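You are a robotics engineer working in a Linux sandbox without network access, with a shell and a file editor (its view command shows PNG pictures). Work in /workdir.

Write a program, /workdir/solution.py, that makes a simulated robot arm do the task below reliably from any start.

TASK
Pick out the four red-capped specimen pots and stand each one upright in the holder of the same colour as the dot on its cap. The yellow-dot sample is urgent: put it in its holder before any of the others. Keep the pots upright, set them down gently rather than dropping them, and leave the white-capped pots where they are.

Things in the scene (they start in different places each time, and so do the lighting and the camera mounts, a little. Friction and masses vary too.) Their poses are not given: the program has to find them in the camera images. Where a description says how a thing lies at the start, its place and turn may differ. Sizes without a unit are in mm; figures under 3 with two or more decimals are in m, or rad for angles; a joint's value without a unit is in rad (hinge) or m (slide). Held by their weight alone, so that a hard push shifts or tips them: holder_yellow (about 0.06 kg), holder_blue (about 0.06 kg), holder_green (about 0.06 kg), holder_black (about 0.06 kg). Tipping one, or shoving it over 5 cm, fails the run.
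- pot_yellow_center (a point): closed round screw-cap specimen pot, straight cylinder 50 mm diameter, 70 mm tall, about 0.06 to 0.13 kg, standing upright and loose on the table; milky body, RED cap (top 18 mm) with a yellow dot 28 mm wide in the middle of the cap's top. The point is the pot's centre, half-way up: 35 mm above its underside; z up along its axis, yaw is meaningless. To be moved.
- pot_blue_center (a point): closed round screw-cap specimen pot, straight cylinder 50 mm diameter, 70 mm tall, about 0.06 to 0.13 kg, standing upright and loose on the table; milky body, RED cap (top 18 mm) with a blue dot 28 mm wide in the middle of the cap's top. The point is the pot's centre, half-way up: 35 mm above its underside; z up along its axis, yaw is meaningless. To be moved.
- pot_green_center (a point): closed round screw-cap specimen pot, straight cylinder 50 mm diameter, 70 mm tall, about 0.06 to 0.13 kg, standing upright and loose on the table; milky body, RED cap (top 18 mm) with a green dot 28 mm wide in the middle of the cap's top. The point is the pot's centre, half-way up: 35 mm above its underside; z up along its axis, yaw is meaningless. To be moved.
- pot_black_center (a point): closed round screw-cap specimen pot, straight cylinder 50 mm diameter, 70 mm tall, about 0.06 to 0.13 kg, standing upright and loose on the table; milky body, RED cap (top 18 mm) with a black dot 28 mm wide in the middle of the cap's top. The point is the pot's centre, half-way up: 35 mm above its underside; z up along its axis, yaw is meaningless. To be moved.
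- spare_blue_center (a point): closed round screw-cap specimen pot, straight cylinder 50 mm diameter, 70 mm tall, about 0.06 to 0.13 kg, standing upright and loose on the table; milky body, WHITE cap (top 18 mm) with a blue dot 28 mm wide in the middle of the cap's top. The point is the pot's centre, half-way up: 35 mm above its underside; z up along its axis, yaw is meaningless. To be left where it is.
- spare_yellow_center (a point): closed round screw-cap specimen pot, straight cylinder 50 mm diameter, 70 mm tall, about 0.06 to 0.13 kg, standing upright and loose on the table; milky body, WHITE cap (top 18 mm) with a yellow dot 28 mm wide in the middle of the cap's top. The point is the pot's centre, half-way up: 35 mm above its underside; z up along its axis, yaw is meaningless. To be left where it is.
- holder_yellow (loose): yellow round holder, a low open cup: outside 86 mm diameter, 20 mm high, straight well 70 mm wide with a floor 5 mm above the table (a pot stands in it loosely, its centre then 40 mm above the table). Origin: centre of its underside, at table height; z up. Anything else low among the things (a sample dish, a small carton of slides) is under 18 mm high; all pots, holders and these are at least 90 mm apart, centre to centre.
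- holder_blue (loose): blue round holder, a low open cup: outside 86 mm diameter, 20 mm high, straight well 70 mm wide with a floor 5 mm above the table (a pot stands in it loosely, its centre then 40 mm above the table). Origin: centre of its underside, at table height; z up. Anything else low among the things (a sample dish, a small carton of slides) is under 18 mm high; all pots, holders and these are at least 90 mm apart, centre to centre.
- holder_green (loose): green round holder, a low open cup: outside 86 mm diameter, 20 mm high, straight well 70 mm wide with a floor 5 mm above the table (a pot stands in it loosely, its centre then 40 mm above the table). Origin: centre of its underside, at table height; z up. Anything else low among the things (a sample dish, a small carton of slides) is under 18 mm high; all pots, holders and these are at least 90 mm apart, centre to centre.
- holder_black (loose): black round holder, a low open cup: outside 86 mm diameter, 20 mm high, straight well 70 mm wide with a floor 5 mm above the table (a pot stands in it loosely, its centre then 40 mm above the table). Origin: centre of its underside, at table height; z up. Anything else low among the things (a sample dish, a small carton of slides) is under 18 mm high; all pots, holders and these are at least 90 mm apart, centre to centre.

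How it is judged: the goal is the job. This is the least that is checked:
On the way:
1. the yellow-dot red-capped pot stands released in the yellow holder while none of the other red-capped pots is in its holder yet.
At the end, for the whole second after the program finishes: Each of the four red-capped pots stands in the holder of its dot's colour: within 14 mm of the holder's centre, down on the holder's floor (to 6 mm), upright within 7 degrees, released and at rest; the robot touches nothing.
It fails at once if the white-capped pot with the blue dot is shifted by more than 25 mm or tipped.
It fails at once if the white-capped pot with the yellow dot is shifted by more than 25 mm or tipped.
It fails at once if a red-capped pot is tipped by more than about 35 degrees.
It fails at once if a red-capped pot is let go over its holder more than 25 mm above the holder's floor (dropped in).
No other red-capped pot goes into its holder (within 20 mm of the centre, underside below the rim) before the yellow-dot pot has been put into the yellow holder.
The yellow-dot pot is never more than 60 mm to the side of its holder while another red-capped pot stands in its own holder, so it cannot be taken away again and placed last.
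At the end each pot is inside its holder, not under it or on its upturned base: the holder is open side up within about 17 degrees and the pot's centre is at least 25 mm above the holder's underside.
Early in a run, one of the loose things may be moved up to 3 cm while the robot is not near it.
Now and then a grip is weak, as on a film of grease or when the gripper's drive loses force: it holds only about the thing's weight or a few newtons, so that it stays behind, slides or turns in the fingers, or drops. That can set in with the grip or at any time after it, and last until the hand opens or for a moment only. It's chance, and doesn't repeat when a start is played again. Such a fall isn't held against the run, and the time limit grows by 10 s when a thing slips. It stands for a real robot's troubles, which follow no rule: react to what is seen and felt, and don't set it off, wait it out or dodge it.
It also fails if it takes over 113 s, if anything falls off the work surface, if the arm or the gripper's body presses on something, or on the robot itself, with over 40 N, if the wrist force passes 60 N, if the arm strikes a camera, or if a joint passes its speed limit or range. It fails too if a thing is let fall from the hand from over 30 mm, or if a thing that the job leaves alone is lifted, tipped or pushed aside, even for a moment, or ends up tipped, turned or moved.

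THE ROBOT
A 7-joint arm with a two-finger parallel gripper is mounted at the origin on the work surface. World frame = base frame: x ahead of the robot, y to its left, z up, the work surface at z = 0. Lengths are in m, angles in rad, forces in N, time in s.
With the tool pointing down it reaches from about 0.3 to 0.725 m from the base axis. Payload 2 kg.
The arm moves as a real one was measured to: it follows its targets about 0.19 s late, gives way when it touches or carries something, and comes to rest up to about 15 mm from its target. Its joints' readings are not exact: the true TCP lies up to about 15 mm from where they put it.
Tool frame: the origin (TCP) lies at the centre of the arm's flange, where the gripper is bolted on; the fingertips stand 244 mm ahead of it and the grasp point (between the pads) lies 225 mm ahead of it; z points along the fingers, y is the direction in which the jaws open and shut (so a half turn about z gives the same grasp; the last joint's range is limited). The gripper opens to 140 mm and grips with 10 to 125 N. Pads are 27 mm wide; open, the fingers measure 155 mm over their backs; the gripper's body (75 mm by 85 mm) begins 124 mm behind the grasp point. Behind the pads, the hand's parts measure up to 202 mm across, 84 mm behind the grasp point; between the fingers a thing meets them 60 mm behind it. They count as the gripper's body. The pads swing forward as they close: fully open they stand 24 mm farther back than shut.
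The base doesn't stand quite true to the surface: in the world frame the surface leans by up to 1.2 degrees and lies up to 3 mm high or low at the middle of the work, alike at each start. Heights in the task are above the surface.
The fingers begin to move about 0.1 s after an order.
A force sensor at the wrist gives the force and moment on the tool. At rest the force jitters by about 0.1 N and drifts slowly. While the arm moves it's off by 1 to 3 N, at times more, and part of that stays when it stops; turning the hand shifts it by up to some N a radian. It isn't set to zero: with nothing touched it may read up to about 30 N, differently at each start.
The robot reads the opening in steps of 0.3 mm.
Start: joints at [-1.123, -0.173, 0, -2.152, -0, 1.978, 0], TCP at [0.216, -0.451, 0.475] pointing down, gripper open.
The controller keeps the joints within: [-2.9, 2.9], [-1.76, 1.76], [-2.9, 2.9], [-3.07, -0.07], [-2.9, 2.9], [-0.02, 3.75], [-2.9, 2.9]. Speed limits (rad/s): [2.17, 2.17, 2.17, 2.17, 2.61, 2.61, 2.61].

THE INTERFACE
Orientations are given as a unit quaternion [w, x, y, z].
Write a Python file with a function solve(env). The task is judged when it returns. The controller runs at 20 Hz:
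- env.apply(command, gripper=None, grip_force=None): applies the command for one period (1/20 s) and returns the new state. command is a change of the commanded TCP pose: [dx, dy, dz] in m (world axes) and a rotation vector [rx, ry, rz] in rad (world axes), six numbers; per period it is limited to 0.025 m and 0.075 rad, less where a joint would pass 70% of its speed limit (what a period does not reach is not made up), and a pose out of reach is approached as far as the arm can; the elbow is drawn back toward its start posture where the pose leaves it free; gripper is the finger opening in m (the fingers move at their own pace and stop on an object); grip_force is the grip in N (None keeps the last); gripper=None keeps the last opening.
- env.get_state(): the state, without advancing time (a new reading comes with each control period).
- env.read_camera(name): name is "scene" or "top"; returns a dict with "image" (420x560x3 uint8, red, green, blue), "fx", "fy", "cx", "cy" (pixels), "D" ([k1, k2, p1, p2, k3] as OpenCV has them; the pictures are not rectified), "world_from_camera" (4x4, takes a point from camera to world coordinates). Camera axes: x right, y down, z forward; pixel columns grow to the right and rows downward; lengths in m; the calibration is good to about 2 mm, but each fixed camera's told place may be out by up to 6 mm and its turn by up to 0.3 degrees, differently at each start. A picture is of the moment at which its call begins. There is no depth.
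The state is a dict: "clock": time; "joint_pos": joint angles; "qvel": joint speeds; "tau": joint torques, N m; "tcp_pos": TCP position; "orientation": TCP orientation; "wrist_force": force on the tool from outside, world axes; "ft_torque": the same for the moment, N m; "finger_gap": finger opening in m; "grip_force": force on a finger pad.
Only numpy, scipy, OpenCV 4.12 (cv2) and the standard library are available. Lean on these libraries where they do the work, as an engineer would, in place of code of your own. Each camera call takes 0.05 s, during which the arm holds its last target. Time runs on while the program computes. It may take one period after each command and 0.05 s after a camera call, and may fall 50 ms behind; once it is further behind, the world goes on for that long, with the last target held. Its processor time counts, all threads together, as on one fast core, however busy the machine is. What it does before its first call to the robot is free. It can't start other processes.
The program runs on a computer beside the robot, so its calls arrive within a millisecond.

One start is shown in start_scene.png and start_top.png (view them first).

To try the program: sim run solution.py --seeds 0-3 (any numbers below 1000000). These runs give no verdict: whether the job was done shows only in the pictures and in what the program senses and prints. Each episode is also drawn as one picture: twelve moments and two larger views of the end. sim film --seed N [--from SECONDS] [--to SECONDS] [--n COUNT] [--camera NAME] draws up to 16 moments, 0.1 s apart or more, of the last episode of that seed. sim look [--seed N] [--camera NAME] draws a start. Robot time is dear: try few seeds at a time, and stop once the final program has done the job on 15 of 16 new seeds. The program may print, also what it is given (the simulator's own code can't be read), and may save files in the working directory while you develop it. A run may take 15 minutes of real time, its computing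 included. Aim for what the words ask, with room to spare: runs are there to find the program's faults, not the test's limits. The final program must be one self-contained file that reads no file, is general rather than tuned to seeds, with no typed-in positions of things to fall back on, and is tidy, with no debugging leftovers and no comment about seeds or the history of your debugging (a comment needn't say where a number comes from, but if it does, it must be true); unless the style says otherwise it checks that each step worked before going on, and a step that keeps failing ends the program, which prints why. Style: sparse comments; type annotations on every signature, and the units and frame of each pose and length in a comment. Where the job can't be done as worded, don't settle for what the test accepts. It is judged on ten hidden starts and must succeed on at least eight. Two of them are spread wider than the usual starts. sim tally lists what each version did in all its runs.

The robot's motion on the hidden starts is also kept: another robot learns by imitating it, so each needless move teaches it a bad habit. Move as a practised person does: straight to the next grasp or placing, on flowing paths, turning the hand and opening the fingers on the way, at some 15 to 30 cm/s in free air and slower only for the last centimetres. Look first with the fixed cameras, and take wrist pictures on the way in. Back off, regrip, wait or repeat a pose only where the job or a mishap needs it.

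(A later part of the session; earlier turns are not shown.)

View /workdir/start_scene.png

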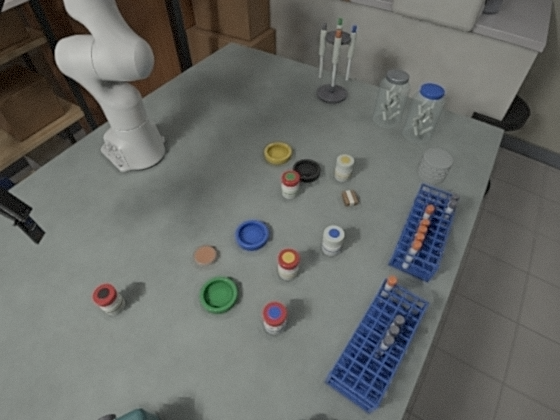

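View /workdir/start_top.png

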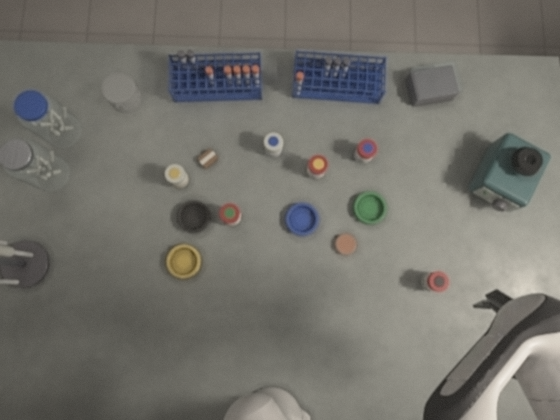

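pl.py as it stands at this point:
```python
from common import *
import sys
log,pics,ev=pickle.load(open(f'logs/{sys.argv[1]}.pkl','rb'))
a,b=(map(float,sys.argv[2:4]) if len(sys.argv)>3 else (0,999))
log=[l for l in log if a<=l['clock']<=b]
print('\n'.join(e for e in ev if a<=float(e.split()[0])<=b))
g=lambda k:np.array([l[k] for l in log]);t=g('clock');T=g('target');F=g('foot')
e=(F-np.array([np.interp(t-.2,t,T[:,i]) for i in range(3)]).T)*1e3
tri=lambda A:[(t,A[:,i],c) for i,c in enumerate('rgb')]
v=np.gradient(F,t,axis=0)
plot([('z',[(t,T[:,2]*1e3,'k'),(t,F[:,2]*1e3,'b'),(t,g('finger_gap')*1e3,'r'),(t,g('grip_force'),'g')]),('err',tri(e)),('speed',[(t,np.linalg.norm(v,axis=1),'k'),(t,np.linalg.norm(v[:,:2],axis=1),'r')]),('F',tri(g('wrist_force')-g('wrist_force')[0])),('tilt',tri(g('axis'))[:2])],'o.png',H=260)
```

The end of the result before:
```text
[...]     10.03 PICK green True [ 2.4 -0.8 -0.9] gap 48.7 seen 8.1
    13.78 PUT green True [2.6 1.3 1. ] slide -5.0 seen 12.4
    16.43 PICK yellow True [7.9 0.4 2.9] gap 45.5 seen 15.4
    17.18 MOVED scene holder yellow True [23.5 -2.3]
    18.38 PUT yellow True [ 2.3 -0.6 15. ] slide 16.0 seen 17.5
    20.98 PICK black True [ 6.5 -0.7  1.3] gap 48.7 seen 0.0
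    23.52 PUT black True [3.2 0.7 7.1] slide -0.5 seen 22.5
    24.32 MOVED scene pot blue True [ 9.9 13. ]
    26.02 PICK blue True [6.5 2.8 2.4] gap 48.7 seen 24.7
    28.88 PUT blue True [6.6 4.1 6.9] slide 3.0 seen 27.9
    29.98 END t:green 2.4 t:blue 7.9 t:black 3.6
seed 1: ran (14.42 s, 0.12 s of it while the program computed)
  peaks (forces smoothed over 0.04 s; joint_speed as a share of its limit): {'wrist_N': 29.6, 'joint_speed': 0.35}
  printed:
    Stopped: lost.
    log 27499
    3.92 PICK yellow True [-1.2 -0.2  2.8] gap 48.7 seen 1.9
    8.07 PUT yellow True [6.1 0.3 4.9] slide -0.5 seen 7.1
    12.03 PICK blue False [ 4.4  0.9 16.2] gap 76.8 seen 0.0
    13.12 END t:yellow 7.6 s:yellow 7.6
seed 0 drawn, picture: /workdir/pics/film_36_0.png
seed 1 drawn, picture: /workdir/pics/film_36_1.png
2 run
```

```bash
cd /workdir; python3 pl.py 27499; cp o.png o2.png; python3 pl.py 27498 0 20
```

View /workdir/o.png

View /workdir/pics/film_36_0.png

View /workdir/pics/film_36_1.png

```text
0.23 survey [('spare', '', 0.511, 0.035), ('pot', 'yellow', 0.587, -0.356), ('pot', 'black', 0.525, -0.047), ('spare', '', 0.425, -0.137), ('pot', 'green', 0.424, 0.079), ('pot', 'blue', 0.538, 0.401), ('holder', 'yellow', 0.609, 0.245), ('holder', 'green', 0.61, -0.109), ('holder', 'blue', 0.424, -0.421), ('holder', 'black', 0.711, -0.046)]
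0.33   track scene pot yellow True [0. 0.]
0.72   track scene pot yellow True [0. 0.]
1.18   arm scene [ 1.7 -1.5]
1.18   track scene pot yellow True [0. 0.]
1.57   arm scene [ 0.3 -0.2]
1.57   track scene pot yellow True [0. 0.]
1.88   arm top [0.2 0.6]
1.98   arm scene [ 0.1 -0.6]
1.98   track scene pot yellow True [0. 0.]
2.33   arm top [-0.2  0.1]
3.92 PICK yellow True [-1.2 -0.2  2.8] gap 48.7 seen 1.9
4.28   slide 3.0 None
4.28   track scene holder yellow True [0. 0.]
4.67   slide 3.0 None
4.67   track scene holder yellow True [0. 0.]
5.08   slide 2.5 None
5.08   track scene holder yellow True [0. 0.]
5.53   slide 1.5 None
5.53   track scene holder yellow True [0. 0.]
5.92   slide 1.0 None
5.92   track scene holder yellow True [0. 0.]
6.33   slide 0.0 None
6.33   track scene holder yellow True [0. 0.]
6.78   slide -1.0 None
6.78   track scene holder yellow True [0. 0.]
7.17   slide -0.5 None
7.17   track scene holder yellow True [0. 0.]
8.07 PUT yellow True [6.1 0.3 4.9] slide -0.5 seen 7.1
8.47   arm scene [ 0.9 -0.9]
8.47   track scene pot blue False [0. 0.]
8.47   track scene pot yellow True [0. 0.]
8.93   arm scene [ 0.5 -0.3]
8.93   track scene pot blue False [0. 0.]
9.32   arm scene [0.4 0.3]
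9.32   track scene pot blue False [0. 0.]
12.03 PICK blue False [ 4.4  0.9 16.2] gap 76.8 seen 0.0
13.12 END t:yellow 7.6 s:yellow 7.6
0.23 survey [('spare', '', 0.761, -0.203), ('spare', '', 0.603, -0.078), ('pot', 'yellow', 0.673, -0.023), ('pot', 'green', 0.665, -0.143), ('pot', 'blue', 0.531, 0.126), ('pot', 'black', 0.511, -0.044), ('holder', 'yellow', 0.629, 0.084), ('holder', 'blue', 0.606, 0.351), ('holder', 'green', 0.415, 0.134), ('holder', 'black', 0.582, 0.214)]
0.33   track scene pot yellow True [0. 0.]
0.72   track scene pot yellow True [0. 0.]
1.18   track scene pot yellow True [0. 0.]
1.43   arm top [ 1.7 -0.9]
1.57   arm scene [-0.4 -1. ]
1.57   track scene pot yellow True [0. 0.]
1.88   arm top [-0.  -0.6]
1.98   arm scene [0.1 0.1]
1.98   track scene pot yellow True [0. 0.]
2.33   arm top [-0.  -0.8]
2.42   arm scene [ 0.2 -0.4]
2.42   track scene pot yellow True [0. 0.]
2.77   arm top [-0.  -0.5]
2.88   arm scene [0.1 0.2]
2.88   track scene pot yellow False [0. 0.]
3.23   arm top [-0.2 -0.3]
4.83 PICK yellow True [-0.  -0.3  2.4] gap 48.7 seen 2.4
5.17   slide 1.0 None
5.17   track scene holder yellow False [0. 0.]
5.58   slide 1.0 None
5.58   track scene holder yellow False [0. 0.]
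6.03   slide 0.0 None
6.03   track scene holder yellow False [0. 0.]
6.62 PUT yellow True [-8.2 -5.8 20.5] slide 0.0 seen 0.0
6.92   arm scene [ 0.1 -0.4]
6.92   track scene pot green True [0. 0.]
6.92 MOVED scene pot yellow True [17.1 16.9]
7.33   arm scene [-0.  -0.1]
7.33   track scene pot green True [0. 0.]
7.78   arm scene [-0.1  0.6]
7.78   track scene pot green True [0. 0.]
8.18   arm scene [-0.1  0.4]
8.18   track scene pot green True [0. 0.]
10.03 PICK green True [ 2.4 -0.8 -0.9] gap 48.7 seen 8.1
10.38   slide -3.5 None
10.38   track scene holder green False [0. 0.]
10.78   slide -3.0 None
10.78   track scene holder green False [0. 0.]
11.18   slide -2.5 None
11.18   track scene holder green False [0. 0.]
11.57   slide -4.0 None
11.57   track scene holder green False [0. 0.]
11.97   slide -4.0 None
11.97   track scene holder green False [0. 0.]
12.43   slide -5.0 None
12.43   track scene holder green True [0. 0.]
13.78 PUT green True [2.6 1.3 1. ] slide -5.0 seen 12.4
14.18   arm scene [-0.2 -1.1]
14.18   track scene pot yellow True [0. 0.]
14.18   track scene pot green False [0. 0.]
14.57   arm scene [-0.2 -1.2]
14.57   track scene pot yellow True [0. 0.]
14.57   track scene pot green False [0. 0.]
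14.97   arm scene [-0.1 -0.1]
14.97   track scene pot yellow True [0. 0.]
14.97   track scene pot green False [0. 0.]
15.43   arm scene [-0.3  0.9]
15.43   track scene pot yellow True [0. 0.]
15.43   track scene pot green False [0. 0.]
16.43 PICK yellow True [7.9 0.4 2.9] gap 45.5 seen 15.4
16.77   slide 18.0 None
16.77   track scene holder yellow False [0. 0.]
16.77   track scene pot green False [0. 0.]
17.18   slide 16.5 None
17.18 MOVED scene holder yellow True [23.5 -2.3]
17.18   track scene pot green False [0. 0.]
17.57   slide 16.0 None
17.57   track scene holder yellow True [0. 0.]
17.57   track scene pot green False [0. 0.]
18.38 PUT yellow True [ 2.3 -0.6 15. ] slide 16.0 seen 17.5
18.73   arm scene [-0.2  0.9]
18.73   track scene pot black False [0. 0.]
18.73   track scene pot green False [0. 0.]
18.73   track scene pot yellow False [0. 0.]
19.12   arm scene [-0.   0.7]
19.12   track scene pot black False [0. 0.]
19.12   track scene pot green False [0. 0.]
19.12   track scene pot yellow False [0. 0.]
19.52   arm scene [-0.4  0.3]
19.52   track scene pot black False [0. 0.]
19.52   track scene pot green False [0. 0.]
19.52   track scene pot yellow False [0. 0.]
```

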